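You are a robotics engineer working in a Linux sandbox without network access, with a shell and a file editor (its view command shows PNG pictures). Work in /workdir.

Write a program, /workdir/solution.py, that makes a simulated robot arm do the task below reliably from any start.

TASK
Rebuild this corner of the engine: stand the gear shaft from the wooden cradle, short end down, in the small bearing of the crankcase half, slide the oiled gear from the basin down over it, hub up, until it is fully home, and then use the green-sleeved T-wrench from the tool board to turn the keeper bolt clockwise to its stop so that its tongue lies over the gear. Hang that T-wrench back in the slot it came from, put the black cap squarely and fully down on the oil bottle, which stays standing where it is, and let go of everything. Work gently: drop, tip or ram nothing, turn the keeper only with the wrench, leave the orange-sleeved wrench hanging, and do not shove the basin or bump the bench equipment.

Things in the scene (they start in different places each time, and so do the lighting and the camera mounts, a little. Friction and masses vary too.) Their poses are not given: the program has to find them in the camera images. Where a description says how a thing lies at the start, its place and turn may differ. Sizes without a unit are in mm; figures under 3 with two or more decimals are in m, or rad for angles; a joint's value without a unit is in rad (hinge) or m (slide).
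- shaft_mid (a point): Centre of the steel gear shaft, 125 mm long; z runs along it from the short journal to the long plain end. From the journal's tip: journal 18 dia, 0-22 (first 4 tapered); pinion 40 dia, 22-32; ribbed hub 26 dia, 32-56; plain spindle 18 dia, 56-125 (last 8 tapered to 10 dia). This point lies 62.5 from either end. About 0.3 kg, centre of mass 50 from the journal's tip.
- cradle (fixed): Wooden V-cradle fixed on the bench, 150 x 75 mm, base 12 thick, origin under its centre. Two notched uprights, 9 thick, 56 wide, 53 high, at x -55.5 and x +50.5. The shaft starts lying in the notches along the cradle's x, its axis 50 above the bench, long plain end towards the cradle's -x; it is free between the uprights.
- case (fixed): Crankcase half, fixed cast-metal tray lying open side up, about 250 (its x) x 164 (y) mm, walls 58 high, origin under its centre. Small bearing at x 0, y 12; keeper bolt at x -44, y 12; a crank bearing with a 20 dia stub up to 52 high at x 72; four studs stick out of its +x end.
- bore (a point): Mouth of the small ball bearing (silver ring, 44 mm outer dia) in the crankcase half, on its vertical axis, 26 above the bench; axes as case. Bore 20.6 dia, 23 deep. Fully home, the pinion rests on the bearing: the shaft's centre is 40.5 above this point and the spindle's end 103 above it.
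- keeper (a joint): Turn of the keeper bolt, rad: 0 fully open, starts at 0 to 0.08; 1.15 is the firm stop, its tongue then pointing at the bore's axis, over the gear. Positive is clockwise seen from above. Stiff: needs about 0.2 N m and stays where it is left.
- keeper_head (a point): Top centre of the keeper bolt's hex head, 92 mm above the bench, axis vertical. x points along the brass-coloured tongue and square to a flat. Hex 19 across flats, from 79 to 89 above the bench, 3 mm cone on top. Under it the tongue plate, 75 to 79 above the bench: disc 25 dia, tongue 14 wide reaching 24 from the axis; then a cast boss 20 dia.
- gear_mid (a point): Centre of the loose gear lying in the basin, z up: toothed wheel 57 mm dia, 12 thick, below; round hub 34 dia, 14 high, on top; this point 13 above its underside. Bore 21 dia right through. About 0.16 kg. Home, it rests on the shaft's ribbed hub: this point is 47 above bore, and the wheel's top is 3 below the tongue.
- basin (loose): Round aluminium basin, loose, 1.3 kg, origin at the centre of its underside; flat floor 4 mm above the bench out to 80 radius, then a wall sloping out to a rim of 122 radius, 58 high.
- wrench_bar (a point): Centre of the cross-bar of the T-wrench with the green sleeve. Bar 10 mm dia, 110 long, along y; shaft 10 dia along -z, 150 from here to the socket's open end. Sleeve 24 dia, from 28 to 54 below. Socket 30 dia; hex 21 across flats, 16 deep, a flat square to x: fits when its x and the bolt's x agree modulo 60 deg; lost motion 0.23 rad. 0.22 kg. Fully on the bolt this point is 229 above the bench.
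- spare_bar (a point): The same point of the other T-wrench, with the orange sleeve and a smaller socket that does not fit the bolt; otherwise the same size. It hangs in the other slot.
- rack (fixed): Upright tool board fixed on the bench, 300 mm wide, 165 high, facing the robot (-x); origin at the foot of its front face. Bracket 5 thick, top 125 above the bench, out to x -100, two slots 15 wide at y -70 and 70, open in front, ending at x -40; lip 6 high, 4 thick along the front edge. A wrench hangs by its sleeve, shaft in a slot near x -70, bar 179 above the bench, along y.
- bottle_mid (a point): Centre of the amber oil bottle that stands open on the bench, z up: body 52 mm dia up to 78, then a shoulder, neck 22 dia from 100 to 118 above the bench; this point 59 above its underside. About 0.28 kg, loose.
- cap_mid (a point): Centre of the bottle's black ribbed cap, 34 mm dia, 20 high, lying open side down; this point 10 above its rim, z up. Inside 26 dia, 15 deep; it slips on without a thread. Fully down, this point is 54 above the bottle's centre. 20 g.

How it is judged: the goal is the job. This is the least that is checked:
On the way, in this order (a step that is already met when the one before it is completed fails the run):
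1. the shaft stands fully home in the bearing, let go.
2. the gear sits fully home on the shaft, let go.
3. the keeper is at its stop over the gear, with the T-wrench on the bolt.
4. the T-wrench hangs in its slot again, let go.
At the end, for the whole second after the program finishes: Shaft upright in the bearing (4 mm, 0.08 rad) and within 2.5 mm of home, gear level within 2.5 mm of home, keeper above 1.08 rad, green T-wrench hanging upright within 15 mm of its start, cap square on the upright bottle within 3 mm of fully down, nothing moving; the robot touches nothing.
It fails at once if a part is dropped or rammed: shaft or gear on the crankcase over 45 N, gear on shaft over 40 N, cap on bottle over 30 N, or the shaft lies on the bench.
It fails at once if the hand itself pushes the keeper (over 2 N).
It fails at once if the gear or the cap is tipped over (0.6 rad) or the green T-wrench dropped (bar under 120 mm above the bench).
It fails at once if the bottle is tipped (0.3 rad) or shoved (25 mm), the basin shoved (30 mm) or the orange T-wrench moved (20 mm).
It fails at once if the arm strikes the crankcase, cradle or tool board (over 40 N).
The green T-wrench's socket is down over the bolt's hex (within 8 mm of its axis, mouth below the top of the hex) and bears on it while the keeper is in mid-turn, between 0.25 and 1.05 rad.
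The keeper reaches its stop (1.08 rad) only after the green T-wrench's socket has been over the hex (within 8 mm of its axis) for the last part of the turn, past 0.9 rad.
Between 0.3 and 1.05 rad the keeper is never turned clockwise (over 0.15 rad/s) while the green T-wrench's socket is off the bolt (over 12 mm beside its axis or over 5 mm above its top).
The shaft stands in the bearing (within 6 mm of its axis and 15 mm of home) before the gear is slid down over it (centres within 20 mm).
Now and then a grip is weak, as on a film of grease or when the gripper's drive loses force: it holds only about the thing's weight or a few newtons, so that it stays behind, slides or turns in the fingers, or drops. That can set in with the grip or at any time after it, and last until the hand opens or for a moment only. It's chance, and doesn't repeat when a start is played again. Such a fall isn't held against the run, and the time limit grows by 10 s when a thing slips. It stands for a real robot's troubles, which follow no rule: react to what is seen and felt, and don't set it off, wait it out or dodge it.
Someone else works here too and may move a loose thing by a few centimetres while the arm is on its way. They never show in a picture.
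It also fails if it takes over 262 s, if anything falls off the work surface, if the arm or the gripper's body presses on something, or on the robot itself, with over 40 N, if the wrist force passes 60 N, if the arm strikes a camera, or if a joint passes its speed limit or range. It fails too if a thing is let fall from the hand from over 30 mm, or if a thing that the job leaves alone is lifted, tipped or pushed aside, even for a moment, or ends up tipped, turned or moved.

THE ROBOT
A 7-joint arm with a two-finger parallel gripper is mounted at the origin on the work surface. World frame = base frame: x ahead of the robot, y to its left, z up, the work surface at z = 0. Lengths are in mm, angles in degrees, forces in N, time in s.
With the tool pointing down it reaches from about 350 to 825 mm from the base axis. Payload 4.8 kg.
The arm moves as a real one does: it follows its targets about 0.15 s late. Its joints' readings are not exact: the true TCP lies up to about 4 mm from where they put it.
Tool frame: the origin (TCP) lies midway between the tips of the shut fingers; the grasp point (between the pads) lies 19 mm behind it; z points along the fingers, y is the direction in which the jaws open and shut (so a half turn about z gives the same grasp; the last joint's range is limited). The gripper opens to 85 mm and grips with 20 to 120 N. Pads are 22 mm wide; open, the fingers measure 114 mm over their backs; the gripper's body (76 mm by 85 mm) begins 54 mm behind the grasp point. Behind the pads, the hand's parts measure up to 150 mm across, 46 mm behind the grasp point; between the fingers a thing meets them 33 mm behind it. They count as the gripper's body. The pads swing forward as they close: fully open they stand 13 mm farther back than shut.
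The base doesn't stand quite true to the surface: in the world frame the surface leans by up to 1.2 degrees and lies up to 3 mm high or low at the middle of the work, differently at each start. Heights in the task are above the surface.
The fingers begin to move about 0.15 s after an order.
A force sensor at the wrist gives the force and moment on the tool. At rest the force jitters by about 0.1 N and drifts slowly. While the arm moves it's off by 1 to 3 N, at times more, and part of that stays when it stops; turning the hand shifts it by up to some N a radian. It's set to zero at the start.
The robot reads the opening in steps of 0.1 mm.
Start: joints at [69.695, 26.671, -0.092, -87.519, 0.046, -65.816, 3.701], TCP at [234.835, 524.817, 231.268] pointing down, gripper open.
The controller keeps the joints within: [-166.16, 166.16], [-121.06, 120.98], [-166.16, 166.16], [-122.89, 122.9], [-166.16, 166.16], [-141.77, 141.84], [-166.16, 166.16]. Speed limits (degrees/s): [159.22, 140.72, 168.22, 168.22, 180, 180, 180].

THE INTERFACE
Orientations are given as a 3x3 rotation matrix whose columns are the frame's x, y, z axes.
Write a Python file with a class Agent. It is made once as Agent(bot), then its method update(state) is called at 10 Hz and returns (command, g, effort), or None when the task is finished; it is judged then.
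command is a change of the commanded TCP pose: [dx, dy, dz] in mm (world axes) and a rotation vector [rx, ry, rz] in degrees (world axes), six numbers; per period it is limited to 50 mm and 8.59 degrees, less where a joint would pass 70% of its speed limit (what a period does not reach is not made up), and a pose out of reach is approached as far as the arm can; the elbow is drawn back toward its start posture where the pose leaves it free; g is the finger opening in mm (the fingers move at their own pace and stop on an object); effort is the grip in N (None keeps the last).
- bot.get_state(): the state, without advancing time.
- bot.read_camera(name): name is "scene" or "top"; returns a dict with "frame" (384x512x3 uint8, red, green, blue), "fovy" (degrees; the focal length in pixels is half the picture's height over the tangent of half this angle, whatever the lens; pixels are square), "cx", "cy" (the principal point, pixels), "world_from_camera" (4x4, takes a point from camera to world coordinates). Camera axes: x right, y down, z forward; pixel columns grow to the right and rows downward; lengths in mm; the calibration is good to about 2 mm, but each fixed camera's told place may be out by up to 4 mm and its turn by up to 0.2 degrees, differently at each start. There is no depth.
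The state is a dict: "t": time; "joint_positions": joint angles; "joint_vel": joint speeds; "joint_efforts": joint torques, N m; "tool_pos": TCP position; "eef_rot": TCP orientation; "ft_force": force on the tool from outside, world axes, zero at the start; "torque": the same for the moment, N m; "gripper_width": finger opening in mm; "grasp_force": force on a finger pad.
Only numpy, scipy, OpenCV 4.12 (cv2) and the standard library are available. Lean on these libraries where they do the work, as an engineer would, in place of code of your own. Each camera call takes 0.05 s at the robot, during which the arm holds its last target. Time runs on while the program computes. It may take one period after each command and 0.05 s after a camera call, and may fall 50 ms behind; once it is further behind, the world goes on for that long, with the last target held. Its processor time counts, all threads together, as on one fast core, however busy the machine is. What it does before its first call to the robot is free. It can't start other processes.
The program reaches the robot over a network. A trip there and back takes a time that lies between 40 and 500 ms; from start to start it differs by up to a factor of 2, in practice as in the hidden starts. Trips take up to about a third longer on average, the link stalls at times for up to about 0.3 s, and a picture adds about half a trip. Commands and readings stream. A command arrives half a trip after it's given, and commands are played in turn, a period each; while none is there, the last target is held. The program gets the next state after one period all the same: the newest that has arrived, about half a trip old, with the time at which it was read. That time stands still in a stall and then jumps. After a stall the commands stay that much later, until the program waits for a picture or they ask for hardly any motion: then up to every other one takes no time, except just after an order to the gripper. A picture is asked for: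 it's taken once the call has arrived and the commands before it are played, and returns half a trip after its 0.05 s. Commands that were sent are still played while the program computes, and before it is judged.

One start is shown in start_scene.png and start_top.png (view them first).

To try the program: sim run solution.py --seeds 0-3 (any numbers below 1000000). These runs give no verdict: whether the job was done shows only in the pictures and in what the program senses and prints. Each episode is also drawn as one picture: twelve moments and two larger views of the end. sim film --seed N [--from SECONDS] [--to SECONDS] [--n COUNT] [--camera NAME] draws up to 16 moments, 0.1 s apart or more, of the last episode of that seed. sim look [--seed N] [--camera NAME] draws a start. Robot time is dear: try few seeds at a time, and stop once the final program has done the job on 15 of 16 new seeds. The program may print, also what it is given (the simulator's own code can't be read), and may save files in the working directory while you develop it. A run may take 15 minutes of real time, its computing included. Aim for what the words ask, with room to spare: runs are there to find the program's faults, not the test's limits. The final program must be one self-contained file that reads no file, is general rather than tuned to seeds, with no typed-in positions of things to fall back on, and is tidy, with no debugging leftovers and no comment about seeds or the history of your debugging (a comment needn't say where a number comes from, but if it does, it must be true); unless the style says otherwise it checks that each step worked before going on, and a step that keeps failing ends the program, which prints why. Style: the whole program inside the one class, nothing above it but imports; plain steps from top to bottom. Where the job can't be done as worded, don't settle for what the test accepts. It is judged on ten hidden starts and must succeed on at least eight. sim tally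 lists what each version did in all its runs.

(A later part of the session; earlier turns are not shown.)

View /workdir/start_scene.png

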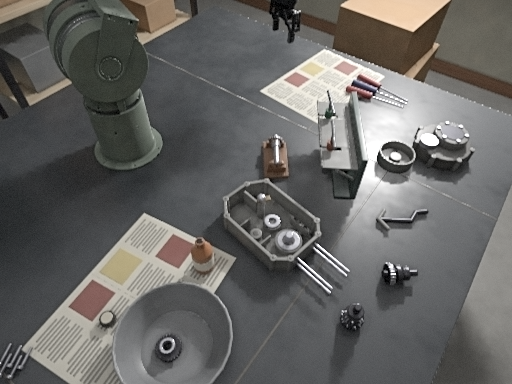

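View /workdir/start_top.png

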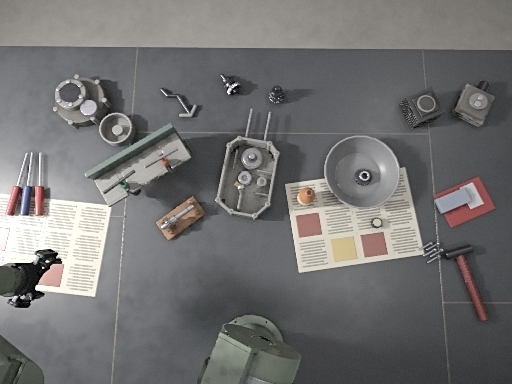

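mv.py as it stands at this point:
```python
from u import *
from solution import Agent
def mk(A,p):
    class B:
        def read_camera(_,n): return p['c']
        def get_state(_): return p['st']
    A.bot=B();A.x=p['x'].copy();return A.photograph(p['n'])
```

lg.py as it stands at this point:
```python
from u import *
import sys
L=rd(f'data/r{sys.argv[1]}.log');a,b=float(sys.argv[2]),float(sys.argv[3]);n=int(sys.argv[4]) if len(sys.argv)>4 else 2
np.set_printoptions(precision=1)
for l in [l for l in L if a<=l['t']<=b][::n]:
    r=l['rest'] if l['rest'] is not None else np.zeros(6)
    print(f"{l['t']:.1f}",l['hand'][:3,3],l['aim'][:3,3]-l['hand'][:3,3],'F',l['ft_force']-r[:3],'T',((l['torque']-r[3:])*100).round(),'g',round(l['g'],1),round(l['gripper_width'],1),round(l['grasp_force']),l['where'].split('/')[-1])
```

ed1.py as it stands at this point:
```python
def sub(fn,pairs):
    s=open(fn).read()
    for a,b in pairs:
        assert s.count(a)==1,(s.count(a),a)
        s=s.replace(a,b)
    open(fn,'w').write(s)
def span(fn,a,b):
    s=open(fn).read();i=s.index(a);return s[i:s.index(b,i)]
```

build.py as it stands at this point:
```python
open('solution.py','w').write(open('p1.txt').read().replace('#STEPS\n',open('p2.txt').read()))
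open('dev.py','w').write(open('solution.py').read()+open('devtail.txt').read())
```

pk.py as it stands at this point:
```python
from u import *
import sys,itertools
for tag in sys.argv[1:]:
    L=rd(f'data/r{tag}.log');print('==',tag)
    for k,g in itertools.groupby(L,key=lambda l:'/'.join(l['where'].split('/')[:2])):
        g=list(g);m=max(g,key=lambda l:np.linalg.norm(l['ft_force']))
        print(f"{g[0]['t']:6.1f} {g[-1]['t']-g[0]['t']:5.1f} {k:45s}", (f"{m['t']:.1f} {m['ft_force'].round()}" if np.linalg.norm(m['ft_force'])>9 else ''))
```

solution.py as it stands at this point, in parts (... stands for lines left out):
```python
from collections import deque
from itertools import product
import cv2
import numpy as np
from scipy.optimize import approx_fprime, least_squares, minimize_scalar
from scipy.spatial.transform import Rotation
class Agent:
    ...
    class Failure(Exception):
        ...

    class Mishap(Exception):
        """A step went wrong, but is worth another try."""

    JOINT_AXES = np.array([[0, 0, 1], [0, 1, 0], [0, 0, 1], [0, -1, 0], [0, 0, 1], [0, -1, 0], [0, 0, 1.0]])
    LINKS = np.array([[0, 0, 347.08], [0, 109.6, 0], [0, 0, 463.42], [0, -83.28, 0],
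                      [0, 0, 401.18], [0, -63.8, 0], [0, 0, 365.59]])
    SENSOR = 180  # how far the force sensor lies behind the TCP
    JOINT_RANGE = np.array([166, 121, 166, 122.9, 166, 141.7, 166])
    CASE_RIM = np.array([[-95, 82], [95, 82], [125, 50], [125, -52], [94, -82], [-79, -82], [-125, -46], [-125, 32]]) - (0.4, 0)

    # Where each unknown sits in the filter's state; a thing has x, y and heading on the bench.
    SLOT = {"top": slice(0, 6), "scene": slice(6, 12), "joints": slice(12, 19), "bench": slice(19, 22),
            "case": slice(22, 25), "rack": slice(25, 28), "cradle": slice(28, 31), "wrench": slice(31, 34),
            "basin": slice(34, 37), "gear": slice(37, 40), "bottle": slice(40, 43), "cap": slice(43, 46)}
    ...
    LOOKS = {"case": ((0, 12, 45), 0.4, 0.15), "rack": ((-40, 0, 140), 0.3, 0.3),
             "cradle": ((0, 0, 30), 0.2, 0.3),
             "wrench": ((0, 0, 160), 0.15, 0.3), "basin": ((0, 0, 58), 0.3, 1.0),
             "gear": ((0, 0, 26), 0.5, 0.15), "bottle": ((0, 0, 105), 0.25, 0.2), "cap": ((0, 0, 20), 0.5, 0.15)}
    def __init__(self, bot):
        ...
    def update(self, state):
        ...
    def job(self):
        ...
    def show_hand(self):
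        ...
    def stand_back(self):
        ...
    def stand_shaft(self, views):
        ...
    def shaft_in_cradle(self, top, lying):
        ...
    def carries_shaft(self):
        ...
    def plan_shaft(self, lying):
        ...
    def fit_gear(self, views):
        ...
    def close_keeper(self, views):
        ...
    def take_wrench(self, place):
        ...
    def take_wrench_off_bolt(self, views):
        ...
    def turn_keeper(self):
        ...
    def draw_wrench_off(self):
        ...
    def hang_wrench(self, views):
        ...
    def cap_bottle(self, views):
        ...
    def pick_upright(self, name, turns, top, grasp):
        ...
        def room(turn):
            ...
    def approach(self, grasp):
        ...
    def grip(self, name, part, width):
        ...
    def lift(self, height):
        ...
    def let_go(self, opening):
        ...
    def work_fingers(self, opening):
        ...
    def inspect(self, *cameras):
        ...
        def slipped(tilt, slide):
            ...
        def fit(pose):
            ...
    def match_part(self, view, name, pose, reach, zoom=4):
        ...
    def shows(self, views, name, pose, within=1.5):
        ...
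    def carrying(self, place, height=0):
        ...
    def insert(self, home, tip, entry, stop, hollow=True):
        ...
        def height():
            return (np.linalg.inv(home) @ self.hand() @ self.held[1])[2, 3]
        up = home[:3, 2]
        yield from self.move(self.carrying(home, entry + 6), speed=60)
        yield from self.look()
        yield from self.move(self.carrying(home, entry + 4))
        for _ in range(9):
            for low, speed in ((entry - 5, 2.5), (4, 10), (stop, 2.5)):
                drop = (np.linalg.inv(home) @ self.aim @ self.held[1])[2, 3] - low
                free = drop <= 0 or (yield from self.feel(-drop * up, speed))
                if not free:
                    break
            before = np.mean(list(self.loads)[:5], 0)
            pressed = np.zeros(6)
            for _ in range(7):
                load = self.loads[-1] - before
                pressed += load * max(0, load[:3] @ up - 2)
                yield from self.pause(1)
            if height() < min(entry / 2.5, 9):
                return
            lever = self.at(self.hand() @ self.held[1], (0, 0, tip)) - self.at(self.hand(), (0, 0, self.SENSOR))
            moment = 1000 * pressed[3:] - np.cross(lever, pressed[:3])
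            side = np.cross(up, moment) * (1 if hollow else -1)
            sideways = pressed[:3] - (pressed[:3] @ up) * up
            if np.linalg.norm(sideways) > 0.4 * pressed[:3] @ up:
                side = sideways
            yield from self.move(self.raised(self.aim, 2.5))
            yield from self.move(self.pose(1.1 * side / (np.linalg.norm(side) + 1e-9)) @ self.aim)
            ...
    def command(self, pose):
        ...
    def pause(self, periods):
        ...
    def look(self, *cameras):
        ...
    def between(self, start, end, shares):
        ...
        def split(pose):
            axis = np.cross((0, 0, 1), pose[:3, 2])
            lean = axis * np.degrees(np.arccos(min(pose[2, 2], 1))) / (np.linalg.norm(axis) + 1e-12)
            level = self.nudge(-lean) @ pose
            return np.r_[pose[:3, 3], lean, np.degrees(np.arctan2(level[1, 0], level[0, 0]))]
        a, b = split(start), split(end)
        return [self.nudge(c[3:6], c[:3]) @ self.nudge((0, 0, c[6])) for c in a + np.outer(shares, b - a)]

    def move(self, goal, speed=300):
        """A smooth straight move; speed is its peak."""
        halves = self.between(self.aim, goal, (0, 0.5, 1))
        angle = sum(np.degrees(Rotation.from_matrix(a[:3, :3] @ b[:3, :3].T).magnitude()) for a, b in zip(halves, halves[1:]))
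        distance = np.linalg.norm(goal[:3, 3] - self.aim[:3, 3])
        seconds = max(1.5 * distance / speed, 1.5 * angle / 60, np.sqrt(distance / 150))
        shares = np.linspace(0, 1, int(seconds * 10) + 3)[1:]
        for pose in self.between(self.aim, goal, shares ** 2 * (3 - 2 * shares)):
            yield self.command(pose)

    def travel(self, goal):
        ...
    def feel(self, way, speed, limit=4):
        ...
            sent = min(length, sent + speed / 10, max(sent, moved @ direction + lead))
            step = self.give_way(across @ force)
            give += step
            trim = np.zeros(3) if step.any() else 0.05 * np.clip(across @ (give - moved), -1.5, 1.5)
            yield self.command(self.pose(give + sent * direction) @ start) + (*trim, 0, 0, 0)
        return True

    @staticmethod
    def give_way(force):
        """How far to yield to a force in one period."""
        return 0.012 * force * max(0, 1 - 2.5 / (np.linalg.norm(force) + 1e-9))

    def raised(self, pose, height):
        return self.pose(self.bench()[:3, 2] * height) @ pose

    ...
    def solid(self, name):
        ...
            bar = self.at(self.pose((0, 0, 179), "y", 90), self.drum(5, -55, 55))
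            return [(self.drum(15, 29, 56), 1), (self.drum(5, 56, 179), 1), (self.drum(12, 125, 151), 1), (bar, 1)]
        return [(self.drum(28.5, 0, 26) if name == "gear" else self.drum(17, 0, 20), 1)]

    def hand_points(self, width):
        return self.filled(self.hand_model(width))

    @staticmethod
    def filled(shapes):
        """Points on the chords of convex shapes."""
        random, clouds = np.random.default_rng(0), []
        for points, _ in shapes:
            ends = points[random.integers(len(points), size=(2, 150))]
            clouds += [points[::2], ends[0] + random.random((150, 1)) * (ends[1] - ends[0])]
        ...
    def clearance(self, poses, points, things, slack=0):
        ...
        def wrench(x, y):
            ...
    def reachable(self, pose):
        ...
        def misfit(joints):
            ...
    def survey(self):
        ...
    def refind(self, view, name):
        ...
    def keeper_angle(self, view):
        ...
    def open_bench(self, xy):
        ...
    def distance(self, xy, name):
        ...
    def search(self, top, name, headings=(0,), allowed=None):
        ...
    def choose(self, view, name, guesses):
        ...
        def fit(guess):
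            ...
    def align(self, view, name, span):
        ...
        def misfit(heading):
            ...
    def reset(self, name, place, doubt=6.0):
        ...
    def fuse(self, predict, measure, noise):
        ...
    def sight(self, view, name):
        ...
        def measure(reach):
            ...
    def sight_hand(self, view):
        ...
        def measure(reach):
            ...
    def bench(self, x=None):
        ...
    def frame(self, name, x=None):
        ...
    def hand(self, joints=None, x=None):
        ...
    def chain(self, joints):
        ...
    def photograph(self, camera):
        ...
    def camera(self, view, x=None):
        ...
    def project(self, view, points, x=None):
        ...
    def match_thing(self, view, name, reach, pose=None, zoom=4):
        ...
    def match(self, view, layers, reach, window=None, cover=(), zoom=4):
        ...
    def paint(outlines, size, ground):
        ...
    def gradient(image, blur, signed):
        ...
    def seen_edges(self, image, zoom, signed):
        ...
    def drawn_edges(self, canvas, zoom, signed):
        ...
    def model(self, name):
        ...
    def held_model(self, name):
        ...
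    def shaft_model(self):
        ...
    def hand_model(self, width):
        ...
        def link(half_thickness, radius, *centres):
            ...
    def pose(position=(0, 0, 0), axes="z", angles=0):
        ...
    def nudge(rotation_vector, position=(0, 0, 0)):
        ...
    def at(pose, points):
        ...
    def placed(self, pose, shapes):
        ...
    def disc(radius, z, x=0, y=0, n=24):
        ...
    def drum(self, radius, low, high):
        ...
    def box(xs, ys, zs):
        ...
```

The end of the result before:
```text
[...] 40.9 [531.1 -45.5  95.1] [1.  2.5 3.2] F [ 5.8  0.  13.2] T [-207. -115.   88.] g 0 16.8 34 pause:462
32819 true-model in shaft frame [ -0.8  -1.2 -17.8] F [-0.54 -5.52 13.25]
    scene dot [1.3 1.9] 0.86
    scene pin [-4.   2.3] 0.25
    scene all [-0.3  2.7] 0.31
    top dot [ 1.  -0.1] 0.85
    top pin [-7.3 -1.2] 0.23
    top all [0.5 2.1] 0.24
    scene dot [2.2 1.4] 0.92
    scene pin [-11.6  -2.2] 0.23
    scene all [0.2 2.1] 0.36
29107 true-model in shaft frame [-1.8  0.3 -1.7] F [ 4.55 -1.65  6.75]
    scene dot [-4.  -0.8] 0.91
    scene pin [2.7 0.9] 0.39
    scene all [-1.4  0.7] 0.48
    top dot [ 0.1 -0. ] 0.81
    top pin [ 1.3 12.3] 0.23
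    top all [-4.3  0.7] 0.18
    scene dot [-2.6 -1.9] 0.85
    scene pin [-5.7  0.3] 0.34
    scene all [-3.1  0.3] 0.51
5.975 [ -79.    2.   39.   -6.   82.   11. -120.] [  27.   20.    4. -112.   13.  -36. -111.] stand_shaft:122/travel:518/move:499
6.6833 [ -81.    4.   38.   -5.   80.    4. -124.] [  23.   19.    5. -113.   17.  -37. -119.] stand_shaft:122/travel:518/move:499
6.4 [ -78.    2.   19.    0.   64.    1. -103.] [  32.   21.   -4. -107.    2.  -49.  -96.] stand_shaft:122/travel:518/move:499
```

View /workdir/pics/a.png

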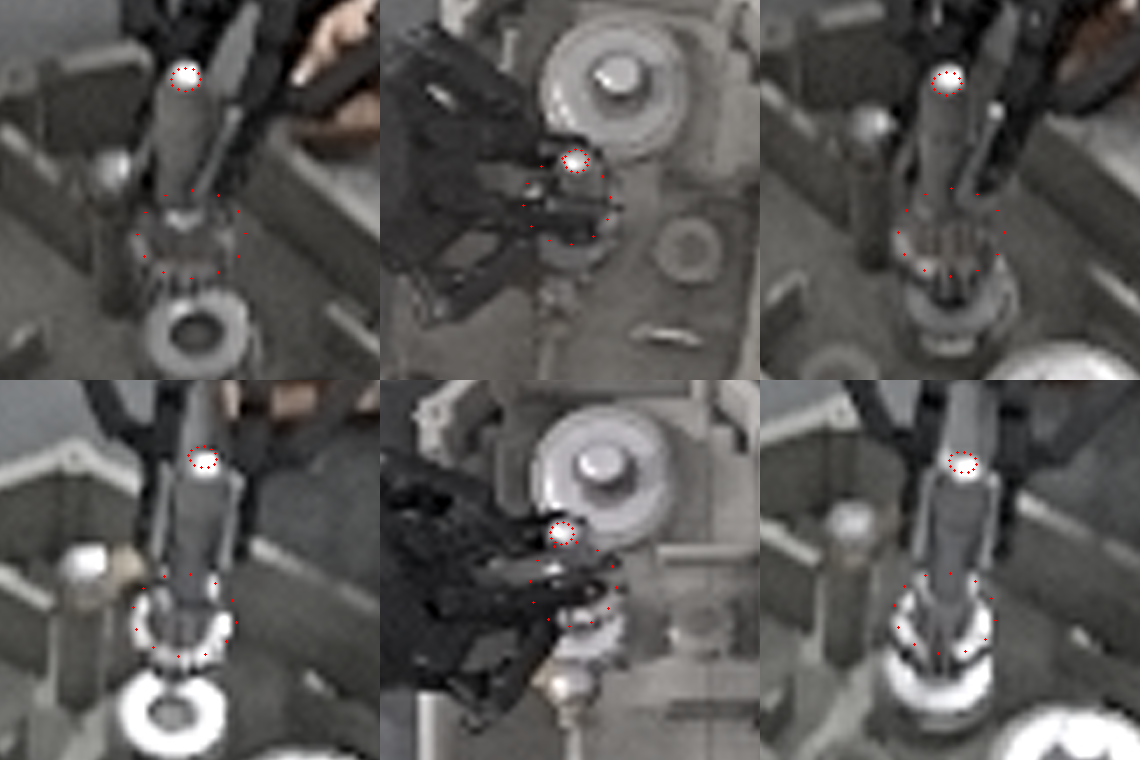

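```bash
cd /workdir && cat > t18.py <<'E'
from mv import *
import sys
A=Agent(None);tag=sys.argv[1]
P=rd(f'data/r{tag}.pics');L=rd(f'data/r{tag}.log');Q=[p for p in P if p['held'] and p['held'][0]=='shaft'];held=Q[-1]['held'][1];A.x=Q[-1]['x']
home=A.frame('case')@A.pose((0,12,4))
for l in [l for l in L if 'stand_shaft' in l['where'] and 'insert' in l['where']][::2]:
    F=l['ft_force']-l['rest'][:3];T=(l['torque']-l['rest'][3:])*1000
    if np.linalg.norm(F)<3 : continue
    tip=A.at(l['hand']@held,(0,0,0));M=T-np.cross(tip-A.at(l['hand'],(0,0,180)),F)
    print(round(l['t'],1),(tip-home[:3,3]).round(1),F.round(1),'contact at',(np.cross((0,0,1),M)/F[2]).round(1),l['where'][-10:])
E
python3 t18.py 32819 | head -12; python3 t18.py 29107;python3 t18.py 29037; python3 lg.py 29107 24 37 3
```

```text
25.8 [-0.3 -0.3 18.1] [2.  2.  7.8] contact at [  4.6 -30.3   0. ] /pause:462
26.0 [-0.1 -0.5 18.1] [1.1 2.6 9.6] contact at [ -0.9 -26.6   0. ] /pause:462
26.2 [-0.1 -0.5 18.1] [1.1 2.6 9.8] contact at [ -1.  -26.4   0. ] /pause:462
26.4 [-0.1 -0.5 18.1] [1.1 2.7 9.9] contact at [  0.8 -26.7   0. ] /pause:462
26.6 [-0.1 -0.5 18.1] [1.1 2.7 9.9] contact at [ -0.2 -26.7   0. ] 5/move:499
26.8 [-0.1 -0.5 18.1] [1.2 2.6 9.7] contact at [ -0.1 -27.8   0. ] 6/move:499
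27.0 [-0.1 -0.5 18.1] [1.3 2.5 9.6] contact at [  6.  -26.4   0. ] /pause:462
27.2 [-0.2 -0.5 18.1] [1.4 2.6 9.8] contact at [  4.5 -25.2   0. ] /pause:462
27.4 [-0.2 -0.2 18. ] [ 1.5  2.2 14.3] contact at [  0.8 -22.    0. ] 8/feel:535
27.6 [-0.1  0.1 18. ] [ 0.8  1.  10.3] contact at [  4.2 -24.7   0. ] /pause:462
27.8 [-0.1  0.3 17.9] [ 0.9  1.2 14.8] contact at [  3.1 -24.2   0. ] /pause:462
28.0 [-0.2  0.3 17.9] [ 1.1  1.2 15.6] contact at [  2.7 -24.5   0. ] /pause:462
24.0 [ 0.1 -0.  23.1] [-0.5  0.5  4.2] contact at [  4.7 -27.8   0. ] 8/feel:535
24.2 [ 0.2 -0.1 22.9] [-0.8  0.8  9.3] contact at [ -0.4 -20.5   0. ] /pause:462
24.4 [ 0.2 -0.1 22.9] [-0.7  0.8  6.9] contact at [  5.2 -22.8   0. ] /pause:462
24.5 [ 0.1  0.2 23.2] [-0.6 -0.1  4. ] contact at [ 10.3 -26.    0. ] /pause:462
24.8 [ 0.1  0.2 23.1] [-0.5  0.3  5.2] contact at [ 11.  -23.6   0. ] 5/move:499
25.0 [ 0.1  0.1 23.1] [-0.4  0.6  5.6] contact at [  5.7 -30.7   0. ] 5/move:499
27.9 [ 0.1  1.5 20.8] [-0.9  2.2  3.7] contact at [  3.8 -41.3   0. ] 8/feel:543
28.1 [ 0.1  1.5 20.3] [-0.9  2.6  5.3] contact at [ -2.3 -17.3   0. ] /pause:462
28.3 [ 0.1  1.5 19.9] [-1.1  3.3  6.6] contact at [  4.3 -27.3   0. ] /pause:462
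28.5 [-0.1  1.6 20.1] [-0.4  2.9  2.6] contact at [  0.1 -30.4   0. ] /pause:462
28.9 [ 0.   1.4 20.5] [-0.6  2.7  1.6] contact at [  8.9 -71.1   0. ] 5/move:499
29.1 [ 0.   1.4 20.5] [-0.7  2.8  1.9] contact at [ 24.3 -51.6   0. ] 6/move:499
33.2 [-0.3  2.5 12.7] [-0.8  2.8  1.3] contact at [ 54.7 -39.7   0. ] 8/feel:543
33.4 [-0.3  2.5 10.7] [-0.9  2.8  1.3] contact at [ 48.5 -51.8   0. ] 8/feel:543
34.1 [-0.3  2.4  3.5] [-0.3  2.9  1.3] contact at [  8.1 -34.6   0. ] 8/feel:543
34.8 [-0.2  2.5  2.5] [-0.7  2.7  1.2] contact at [ 38.7 -54.9   0. ] 8/feel:543
35.0 [-0.3  2.3  1.9] [-1.2  2.8  4.2] contact at [28.4 -9.9  0. ] 8/feel:535
35.2 [-0.2  2.1  1.8] [-3.1  3.1  8.2] contact at [ 27.1 -13.8   0. ] /pause:462
35.3 [-0.3  1.8  1.8] [-3.8  4.3 11.2] contact at [ 27.1 -18.5   0. ] /pause:462
35.6 [-0.3  1.7  1.7] [-3.1  4.6 10. ] contact at [ 30.6 -23.7   0. ] /pause:462
28.0 [-0.9 -1.   7.2] [2.9 1.4 1.4] contact at [ -6.4 -40.7   0. ] 8/feel:543
28.2 [-1.  -1.3  5.3] [4.8 2.2 2.4] contact at [-15.  -35.5   0. ] 8/feel:543
28.4 [-1.2 -1.3  4.8] [5.4 2.5 3. ] contact at [-16.2 -24.1   0. ] 8/feel:543
28.4 [-1.1 -1.3  4.8] [5.2 2.7 3.2] contact at [ -3.5 -27.6   0. ] 8/feel:543
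28.8 [-1.1 -1.3  4.4] [5.5 2.4 2.9] contact at [-12.6 -18.7   0. ] 8/feel:543
29.0 [-1.2 -1.4  3.8] [6.4 2.9 3.4] contact at [-22.1 -30.1   0. ] 8/feel:543
29.2 [-1.3 -1.5  3.3] [6.9 2.9 3.7] contact at [-33.  -10.1   0. ] 8/feel:543
29.4 [-1.3 -1.6  2.6] [7.6 3.3 4. ] contact at [-22.5 -19.7   0. ] 8/feel:543
29.6 [-1.4 -1.7  1.9] [8.3 4.  4.6] contact at [-14.3 -30.5   0. ] /pause:462
29.8 [-1.5 -1.8  1.5] [9.  4.3 4.9] contact at [-19.6 -32.    0. ] /pause:462
30.0 [-1.5 -1.8  1.5] [9.  4.4 4.7] contact at [-24.  -33.5   0. ] /pause:462
30.1 [-1.5 -1.8  1.5] [8.9 4.1 4.7] contact at [-19.5 -23.    0. ] /pause:462
24.1 [584.2  68.9 101.6] [-0.   0.5  0.8] F [-0.6  0.8  6.2] T [-79. -26.  -6.] g 0 16.8 30 pause:462
24.4 [584.2  68.8 101.6] [-0.   0.6  0.8] F [-0.7  0.8  6.9] T [-85. -31.  -5.] g 0 16.8 30 pause:462
24.6 [584.1  69.1 101.7] [0.1 0.3 0.7] F [-0.4  0.2  4.3] T [-63. -21.  -4.] g 0 16.8 30 pause:462
25.0 [584.1  69.1 101.7] [0.1 0.3 3.2] F [-0.4  0.6  5.6] T [-74. -28.  -4.] g 0 16.8 30 move:499
25.3 [583.8  69.2 102.3] [0.3 1.3 2.6] F [-0.   0.1 -0. ] T [ 1.  0. -0.] g 0 16.8 29 pause:462
25.6 [584.1  70.2 104.2] [-0.   0.3  0.7] F [ 0.   0.4 -0.2] T [0. 1. 0.] g 0 16.8 29 pause:462
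25.9 [584.   70.3 104.3] [ 0.   0.2 -0.1] F [-0.1  0.1 -0.3] T [-0.  2. -1.] g 0 16.8 29 feel:543
26.2 [584.   70.2 103.8] [ 0.1  0.2 -0.4] F [-0.  -0.1 -0.1] T [0. 0. 1.] g 0 16.8 29 feel:543
26.4 [584.   70.2 103.1] [ 0.1  0.3 -0.4] F [ 0.   0.  -0.1] T [-1. -0. -1.] g 0 16.8 29 feel:543
26.8 [584.   70.3 102.3] [ 0.1  0.2 -0.4] F [ 0.1 -0.   0. ] T [ 1.  1. -0.] g 0 16.8 29 feel:543
27.1 [584.   70.3 101.5] [ 0.   0.1 -0.4] F [-0.   0.2  0.1] T [ 0. -0. -0.] g 0 16.8 29 feel:543
27.4 [584.   70.3 100.8] [ 0.1  0.2 -0.4] F [-0.3  0.4  0.7] T [-3. -2.  0.] g 0 16.8 29 feel:543
27.7 [584.1  70.4 100.1] [-0.   0.  -0.4] F [-0.4  1.2  2.3] T [-9. -6.  2.] g 0 16.8 30 feel:543
27.9 [584.1  70.4  99.4] [-0.   0.  -0.5] F [-0.9  2.2  3.7] T [-20.  -6.  -1.] g 0 16.8 29 feel:543
28.3 [584.1  70.4  98.7] [-0.   0.1  1.1] F [-1.2  2.9  5.7] T [-29. -10.  -1.] g 0 16.8 29 pause:462
28.5 [584.   70.5  98.7] [ 0.1 -0.1  1.2] F [-0.4  2.9  2.6] T [15. -7. 11.] g 0 16.8 29 pause:462
28.9 [584.   70.4  99.2] [0.1 0.  1.3] F [-0.5  2.1  0.8] T [26.  7.  4.] g 0 16.8 29 move:499
29.1 [584.   70.3  99.1] [-0.1  0.7  3.2] F [-0.7  2.8  1.9] T [18. -2.  7.] g 0 16.8 29 move:499
29.5 [583.8  70.2  99.8] [-0.1  1.3  2.5] F [-0.3  1.6  0.3] T [23.  4.  6.] g 0 16.8 29 pause:462
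29.8 [583.8  71.6 100.1] [-0.1 -0.1  1.9] F [-0.   0.2  0.1] T [0. 1. 1.] g 0 16.8 29 feel:543
30.1 [583.8  71.6 100.8] [-0.1 -0.1  0.5] F [-0.4  0.2 -0.1] T [ 0.  0. -0.] g 0 16.8 29 feel:543
30.4 [583.8  71.6 101.5] [-0.1 -0.1 -0.9] F [-0.1  0.3 -0. ] T [-0.  2. -0.] g 0 16.8 29 feel:543
30.7 [583.9  71.6 102.1] [-0.2 -0.1 -2.3] F [-0.2  0.  -0.1] T [-1.  2.  1.] g 0 16.8 29 feel:543
31.0 [583.2  70.6 100.6] [ 0.5  0.9 -1.5] F [-0.1  0.1 -0.3] T [2. 2. 0.] g 0 16.8 29 feel:543
31.3 [583.5  71.2  98.9] [ 0.2  0.3 -0.6] F [-0.5  0.7  1. ] T [-6.  1. -3.] g 0 16.8 29 feel:543
31.6 [583.7  71.5  98.2] [-0.   0.  -0.6] F [-0.6  1.3  2.5] T [-13.  -6.   1.] g 0 16.8 29 feel:543
31.9 [583.7  71.6  97.1] [ 0.  -0.1 -0.3] F [-0.6  1.6  0.7] T [22.  3.  5.] g 0 16.8 29 feel:543
32.2 [583.7  71.5  96.5] [ 0.  -0.1 -0.4] F [-0.6  1.9  0.9] T [24.  5.  5.] g 0 16.8 29 feel:543
32.5 [583.7  71.5  95.7] [-0.  -0.  -1.1] F [-0.8  2.6  0.7] T [26.  5.  6.] g 0 16.8 29 feel:543
32.8 [583.8  71.5  95. ] [-0.  -0.1 -3.4] F [-0.8  2.6  0.9] T [26.  5.  5.] g 0 16.8 29 feel:543
33.1 [583.8  71.5  92.4] [-0.1 -0.1 -3.8] F [-0.8  2.5  1.2] T [28.  2. 10.] g 0 16.8 29 feel:543
33.4 [583.7  71.4  89.3] [ 0.   0.  -3.7] F [-0.9  2.8  1.3] T [30.  3.  9.] g 0 16.8 29 feel:543
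33.7 [583.7  71.4  86.5] [-0.   0.  -3.9] F [-0.9  2.4  1.4] T [29.  4.  7.] g 0 16.8 29 feel:543
34.0 [583.7  71.4  83.5] [-0.  -0.  -1.4] F [-0.5  2.4  1.2] T [30.  2.  9.] g 0 16.8 29 feel:543
34.1 [583.7  71.3  82.1] [ 0.   0.1 -0.7] F [-0.3  2.9  1.3] T [33. -3. 14.] g 0 16.8 29 feel:543
34.6 [583.8  71.4  81.5] [-0.  -0.  -0.9] F [-0.7  2.5  1.1] T [27.  3.  7.] g 0 16.8 29 feel:543
34.9 [583.8  71.4  80.7] [-0.  -0.  -0.9] F [-0.5  2.7  1.2] T [29. -0. 10.] g 0 16.8 29 feel:543
35.2 [583.7  71.1  80.4] [-0.   0.3  0.8] F [-3.1  3.1  8.2] T [-53. -13. -18.] g 0 16.8 30 pause:462
35.3 [583.7  70.8  80.4] [0.  0.5 0.9] F [-3.8  4.3 11.2] T [-76. -25. -19.] g 0 16.8 30 pause:462
35.8 [583.5  70.8  80.3] [0.2 0.5 0.9] F [-1.4  4.1  7.8] T [-37. -36.   9.] g 28 16.8 30 pause:462
36.1 [583.7  71.1  80.4] [0.1 0.3 0.8] F [-3.1  1.1  6.1] T [-59.   5. -36.] g 28 16.8 30 pause:462
```

```bash
cd /workdir && cat > t19.py <<'E'
from mv import *
A=Agent(None)
from scipy.optimize import least_squares
for n in ('e1','e2','e4'):
    L=[l if isinstance(l,dict) else l[0] for l in rd(f'data/{n}.log')]
    if L and isinstance(L[0],list): L=L[0]
    L=[l for l in L if 'ft_force' in l and np.linalg.norm(l['ft_force'])>12]
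    for l in L[::max(1,len(L)//10)]:
        R=l['eef_rot'];print(n,round(l['t'],1),(R.T@l['ft_force']).round(1),(R.T@l['torque']*1000).round())
# line of action in the hand frame for shaft contacts
for tag,a,b in ((32819,26,41),(29107,24,25.1),(29365,0,0)):
    L=[l for l in rd(f'data/r{tag}.log') if a<=l['t']<=b]
    if not L: continue
    F=np.array([l['ft_force']-l['rest'][:3] for l in L]);T=np.array([l['torque']-l['rest'][3:] for l in L])*1000
    r=least_squares(lambda r:(np.cross(r,F)-T).ravel(),[0,-150,-200]);H=L[0]['hand']
    held=[p for p in rd(f'data/r{tag}.pics') if p['held']][0]['held'][1]
    print(tag,H[:3,:3].T@r.x,'tip',held[:3,3],'rms',r.fun.std())
E
python3 t19.py
```

```text
e1 58.0 [ -0.4   5.9 -22.1] [-851. -440.   28.]
e1 58.2 [ -3.    3.6 -39.7] [-314. -963.   20.]
e1 58.4 [ -2.9   3.5 -39.6] [-306. -953.   25.]
e1 58.6 [ -3.    3.5 -39.8] [-308. -963.   28.]
e1 58.8 [ -2.9   3.3 -39.6] [-307. -956.   29.]
e1 59.0 [ -2.9   3.4 -39.6] [-313. -956.   22.]
e1 59.2 [ -2.8   3.3 -39.7] [-308. -966.   25.]
e1 59.4 [ -2.9   3.4 -39.8] [-310. -966.   27.]
e1 59.6 [ -2.8   3.4 -39.7] [-310. -968.   26.]
e1 59.8 [ -2.9   3.5 -39.7] [-313. -959.   28.]
e1 60.0 [ -2.9   3.3 -39.8] [-307. -963.   25.]
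e1 60.2 [ -2.9   3.4 -39.7] [-302. -960.   27.]
e1 60.4 [ -3.    3.4 -39.8] [-304. -954.   32.]
e1 60.6 [ -3.9   9.1 -42.4] [-1405. -1153.    23.]
e2 7.6 [  1.1 -39.3 -17.2] [6928. -253.  -55.]
e2 9.0 [  4.3 -39.3 -20. ] [6815.  276.  -15.]
e2 10.4 [  6.  -40.3 -20.6] [6985.  579.   10.]
e2 11.8 [  6.7 -40.1 -20.7] [6998.  733.   14.]
e2 13.2 [  7.2 -40.1 -20.5] [6991.  796.   22.]
e2 14.6 [  7.5 -40.2 -20.7] [6993.  854.   18.]
e2 16.0 [  6.7 -39.8 -20.6] [6885.  697.   -7.]
e2 17.4 [  3.5 -30.6 -23.6] [5172.  150.  -21.]
e2 18.8 [  5.  -20.5 -30.5] [3351.  398.   13.]
e2 20.2 [  8.6 -22.4 -37.3] [3670. 1041.   27.]
e2 30.7 [-25.8  -8.5 -12.9] [ 1536. -3956.  -553.]
32819 [  44.73    1.78 -235.77] tip [ 62.31   0.   -36.03] rms 18.68579351577405
29107 [  48.27    6.87 -237.46] tip [ 63.54   0.   -36.57] rms 23.08001942613084
Traceback (most recent call last):
  File "/workdir/t19.py", line 14, in <module>
    F=np.array([l['ft_force']-l['rest'][:3] for l in L]);T=np.array([l['torque']-l['rest'][3:] for l in L])*1000
                              ~~~~~~~~~^^^^
TypeError: 'NoneType' object is not subscriptable
```

```bash
cd /workdir && cat > ed3.py <<'E'
from ed1 import *
sub('p1.txt',[("SENSOR = 180","SENSOR = 195")])
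sub('p2.txt',[
('''            yield from self.move(self.raised(self.aim, 2.5))
            yield from self.move(self.pose(1.1 * side''','''            yield from self.back_off(1)
            yield from self.move(self.pose(1.3 * side'''),
("def move(self, goal, speed=300)","def move(self, goal, speed=260)"),
("1.5 * angle / 60","1.5 * angle / 50"),
('''    @staticmethod
    def give_way''','''    def back_off(self, height):
        """Rise until the hand has really come up this far; the joints' friction swallows small moves."""
        start = self.hand()[2, 3]
        for _ in range(25):
            if self.hand()[2, 3] > start + height:
                break
            yield self.command(self.raised(self.aim, 0.4))

    @staticmethod
    def give_way'''),
])
E
python3 ed3.py; sed -i 's/^VERB = 1/VERB = 0/' devtail.txt; python3 build.py; python3 pk.py 29037 29365 29107 | grep '\['; python3 lg.py 29365 93 112 4
```

```text
  12.7   0.8 stand_shaft:127/lift:364                      13.2 [-6. -9.  5.]
  84.7  10.8 close_keeper:214/insert:1013                  95.0 [ 0. -1. 16.]
  95.6  14.7 close_keeper:215/turn_keeper:256              98.1 [ 3.  3. 33.]
 110.9   0.2 close_keeper:216/draw_wrench_off:265          111.1 [ 2. -4. 19.]
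 111.2   0.3 close_keeper:216/draw_wrench_off:267          111.4 [ 3. -5. 34.]
 111.6   2.3 close_keeper:216/draw_wrench_off:269          112.4 [  6.  -6. -25.]
  10.8   1.0 stand_shaft:126/grip:1010                     11.8 [-6. -5.  4.]
  11.9   0.7 stand_shaft:127/lift:364                      12.5 [-6. -5.  4.]
  18.7  10.6 stand_shaft:136/insert:1013                   28.8 [ 0. -1. 10.]
  80.9  10.5 close_keeper:214/insert:1013                  91.5 [-1. -1. 13.]
  91.6  14.4 close_keeper:215/turn_keeper:256              94.4 [ 0.  1. 27.]
 106.0   0.4 close_keeper:215/turn_keeper:257              106.0 [-0.  1.  9.]
 106.6   0.2 close_keeper:216/draw_wrench_off:265          106.8 [-1. -1. 14.]
 106.9   0.3 close_keeper:216/draw_wrench_off:267          107.2 [ 0. -1. 31.]
 107.3   2.3 close_keeper:216/draw_wrench_off:269          108.0 [  2.  -2. -28.]
  11.7   1.0 stand_shaft:126/grip:1010                     12.8 [-7. -8. -0.]
  19.8  15.9 stand_shaft:136/insert:1013                   35.3 [-5.  3.  7.]
  48.6   1.0 fit_gear:188/pick_upright:337                 49.6 [ 3.  2. 15.]
  88.7   8.8 close_keeper:214/insert:1013                  97.5 [-1.  0. 17.]
  97.6  15.5 close_keeper:215/turn_keeper:256              100.3 [ 0.  4. 34.]
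 113.2   0.4 close_keeper:215/turn_keeper:257              113.2 [  2.  -4. -18.]
 113.7   0.2 close_keeper:216/draw_wrench_off:265          113.9 [  1.  -5. -12.]
 114.0   0.3 close_keeper:216/draw_wrench_off:267          114.3 [  0.  -4. -30.]
 114.4   2.3 close_keeper:216/draw_wrench_off:269          114.4 [ -1.  -4. -26.]
 133.7   0.3 hang_wrench:291/let_go:370                    133.8 [-5. -3.  8.]
 147.8   1.0 cap_bottle:306/pick_upright:337               148.8 [ 4. -1. 13.]
93.1 [ 434.2 -100.9  206.5] [1.3 1.6 0.4] F [ 0.1  0.6 18.4] T [ 29. -15.   9.] g 0 9.3 22 turn_keeper:256
93.5 [ 433.6 -101.3  206.3] [1.9 1.9 0.6] F [ 0.5  0.9 23.2] T [ 32. -21.  16.] g 0 9.3 23 turn_keeper:256
93.9 [ 433.  -101.5  206.2] [2.5 2.2 1. ] F [ 0.6  1.4 26. ] T [ 32. -24.  13.] g 0 9.3 23 turn_keeper:256
94.3 [ 432.5 -101.7  206.1] [3.1 2.5 1.3] F [ 0.6  0.7 25.5] T [ 27. -20.  12.] g 0 9.3 23 turn_keeper:256
94.7 [ 432.3 -101.6  206.1] [3.3 2.3 1.5] F [ 0.8  1.3 22.7] T [ 28. -23.  15.] g 0 9.3 23 turn_keeper:256
95.1 [ 432.5 -101.4  206.1] [3.1 2.2 1.5] F [ 0.4  0.6 20.8] T [ 20. -19.  16.] g 0 9.3 23 turn_keeper:256
95.5 [ 432.5 -101.3  206.2] [3.1 2.1 1.6] F [ 0.5  0.6 18.9] T [ 21. -18.  20.] g 0 9.3 23 turn_keeper:256
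95.8 [ 432.6 -101.3  206.2] [3.1 2.1 1.7] F [ 0.4  0.7 17.2] T [ 22. -18.  20.] g 0 9.3 23 turn_keeper:256
96.3 [ 432.6 -101.2  206.2] [3.1 2.1 1.8] F [ 0.5  0.8 16. ] T [ 24. -18.  22.] g 0 9.3 23 turn_keeper:256
96.7 [ 432.6 -101.2  206.2] [3.1 2.1 1.8] F [ 0.5  0.8 14.8] T [ 25. -17.  20.] g 0 9.3 23 turn_keeper:256
97.1 [ 432.6 -101.2  206.2] [3.1 2.  1.9] F [ 0.8  0.9 14. ] T [ 26. -18.  21.] g 0 9.3 23 turn_keeper:256
97.5 [ 432.6 -101.1  206.3] [3.1 2.  1.9] F [ 0.4  1.  13.3] T [ 29. -17.  20.] g 0 9.3 23 turn_keeper:256
97.9 [ 432.6 -101.1  206.2] [3.1 2.  1.9] F [ 0.7  0.9 12.8] T [ 29. -18.  20.] g 0 9.3 23 turn_keeper:256
98.3 [ 432.6 -101.1  206.2] [3.2 1.9 2. ] F [ 0.6  0.8 12.3] T [ 31. -19.  21.] g 0 9.3 23 turn_keeper:256
98.7 [ 432.6 -101.   206.3] [3.1 1.9 2. ] F [ 0.5  0.9 11.8] T [ 32. -20.  21.] g 0 9.3 23 turn_keeper:256
99.1 [ 432.6 -101.   206.3] [3.2 1.9 2. ] F [ 0.6  1.2 11.4] T [ 33. -20.  21.] g 0 9.3 23 turn_keeper:256
99.5 [ 432.7 -101.   206.3] [3.1 1.9 2. ] F [ 0.8  1.1 11. ] T [ 35. -19.  21.] g 0 9.3 23 turn_keeper:256
99.9 [ 432.7 -101.   206.2] [3.1 1.9 2. ] F [ 0.4  1.4 10.9] T [ 36. -19.  21.] g 0 9.3 23 turn_keeper:256
100.3 [ 432.7 -101.   206.3] [3.1 1.9 2. ] F [ 0.4  1.3 11.2] T [ 36. -18.  21.] g 0 9.3 23 turn_keeper:256
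100.7 [ 432.8 -100.9  206.3] [3.  1.8 2. ] F [ 0.4  1.4 10.7] T [ 37. -18.  21.] g 0 9.3 23 turn_keeper:256
101.1 [ 432.9 -100.9  206.3] [3.  1.8 2. ] F [ 0.4  1.3 10.7] T [ 35. -16.  20.] g 0 9.3 23 turn_keeper:256
101.5 [ 432.9 -100.9  206.3] [3.  1.8 2.1] F [ 0.4  1.1 11.1] T [ 36. -15.  20.] g 0 9.3 23 turn_keeper:256
101.9 [ 432.9 -100.8  206.3] [2.9 1.7 2.1] F [ 0.3  1.1 10.6] T [ 34. -14.  20.] g 0 9.3 23 turn_keeper:256
102.2 [ 433.  -100.7  206.3] [2.9 1.7 2.1] F [ 0.5  1.2 10.6] T [ 31. -12.  21.] g 0 9.3 23 turn_keeper:256
102.7 [ 433.1 -100.7  206.3] [2.9 1.7 2.1] F [ 0.4  1.  10.9] T [28. -9. 20.] g 0 9.3 23 turn_keeper:256
103.1 [ 433.1 -100.7  206.3] [2.8 1.6 2.1] F [-0.   1.1 10.9] T [26. -7. 20.] g 0 9.3 23 turn_keeper:256
103.5 [ 433.2 -100.6  206.3] [2.7 1.6 2.1] F [-0.5  0.9 11. ] T [26. -4. 21.] g 0 9.3 23 turn_keeper:256
103.8 [ 433.3 -100.6  206.3] [2.7 1.5 2.1] F [-0.1  0.7 11.4] T [24. -1. 20.] g 0 9.3 23 turn_keeper:256
104.3 [ 433.4 -100.6  206.3] [2.6 1.5 2.1] F [-0.2  1.1 11.3] T [24.  2. 21.] g 0 9.3 23 turn_keeper:256
104.7 [ 433.5 -100.5  206.3] [2.5 1.5 2.1] F [-0.5  0.8 11.1] T [22.  5. 20.] g 0 9.3 23 turn_keeper:256
105.1 [ 433.3 -100.4  206.3] [2.7 1.3 2.2] F [-0.1  0.5 10.9] T [18. -5. 20.] g 0 9.3 23 turn_keeper:256
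105.5 [ 433.4 -100.3  206.3] [2.6 1.2 2.2] F [-0.3  0.8 11.4] T [16. -0. 21.] g 0 9.3 23 turn_keeper:256
105.9 [ 433.6 -100.2  206.3] [2.5 1.1 2.2] F [-0.1  0.7 11.4] T [13.  3. 26.] g 0 9.3 24 turn_keeper:256
106.2 [ 433.3 -100.1  206.3] [2.7 1.  2.2] F [ 0.2  0.6 10.4] T [ 14. -12.  29.] g 0 9.3 25 pause:462
106.7 [ 433.4 -100.   206.3] [2.6 0.9 3.7] F [ 0.   0.2 11.6] T [ 5. -7. 30.] g 0 9.3 25 move:499
107.0 [433.5 -98.6 206. ] [ 2.5 -0.4  4.5] F [-0.1 -1.6 29.3] T [-45.  -8.  29.] g 0 9.3 26 pause:462
107.5 [433.5 -98.6 206.2] [ 2.6 -0.4  4.8] F [-0.1 -2.  18.2] T [-58.  -8.  33.] g 0 8.8 44 move:499
107.8 [433.7 -98.4 206.4] [ 2.4 -0.5  6.6] F [ 0.2 -2.3 -0. ] T [-59. -13.  27.] g 0 8.8 44 move:499
108.3 [434.3 -98.8 212.4] [ 1.7 -0.1  3.4] F [ -1.3  -1.3 -10.2] T [-40.  44.   2.] g 0 8.7 45 move:499
108.7 [436.1 -98.9 216.1] [-0.1  0.2  2.6] F [-1.8 -0.4 -1.1] T [-15.  54.  -1.] g 0 8.7 46 move:499
109.1 [436.2 -98.7 219.3] [-0.2  0.1  1.9] F [ 0.  -0.3 -0.1] T [-4.  1. -0.] g 0 8.7 46 move:499
109.5 [436.  -98.6 221.6] [-0.   0.1  0.8] F [-0.1  0.  -0.1] T [-4. -0.  0.] g 0 8.7 46 move:499
109.9 [436.  -98.6 223.1] [-0.1  0.1  5.5] F [ 0.1 -0.2 -0.2] T [-5.  1. -1.] g 0 8.7 46 move:499
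110.3 [435.6 -98.6 227.6] [ 0.2  0.2 19.9] F [ 0.4 -0.1 -0.4] T [-4.  0. -1.] g 0 8.7 46 move:499
110.7 [435.9 -98.7 246.5] [-0.3  0.5 18.2] F [-0.1 -0.3 -0.1] T [-4. -0.  1.] g 0 8.7 46 move:499
111.0 [435.8 -98.6 263.5] [-0.3  0.3  4. ] F [-0.   0.2 -0.1] T [-5.  1. -0.] g 0 8.7 46 pause:462
111.9 [435.9 -97.8 268.1] [-0.4 -0.7  5.6] F [ 0.  0. -0.] T [ 1. -0.  0.] g 0 8.7 46 move:499
```

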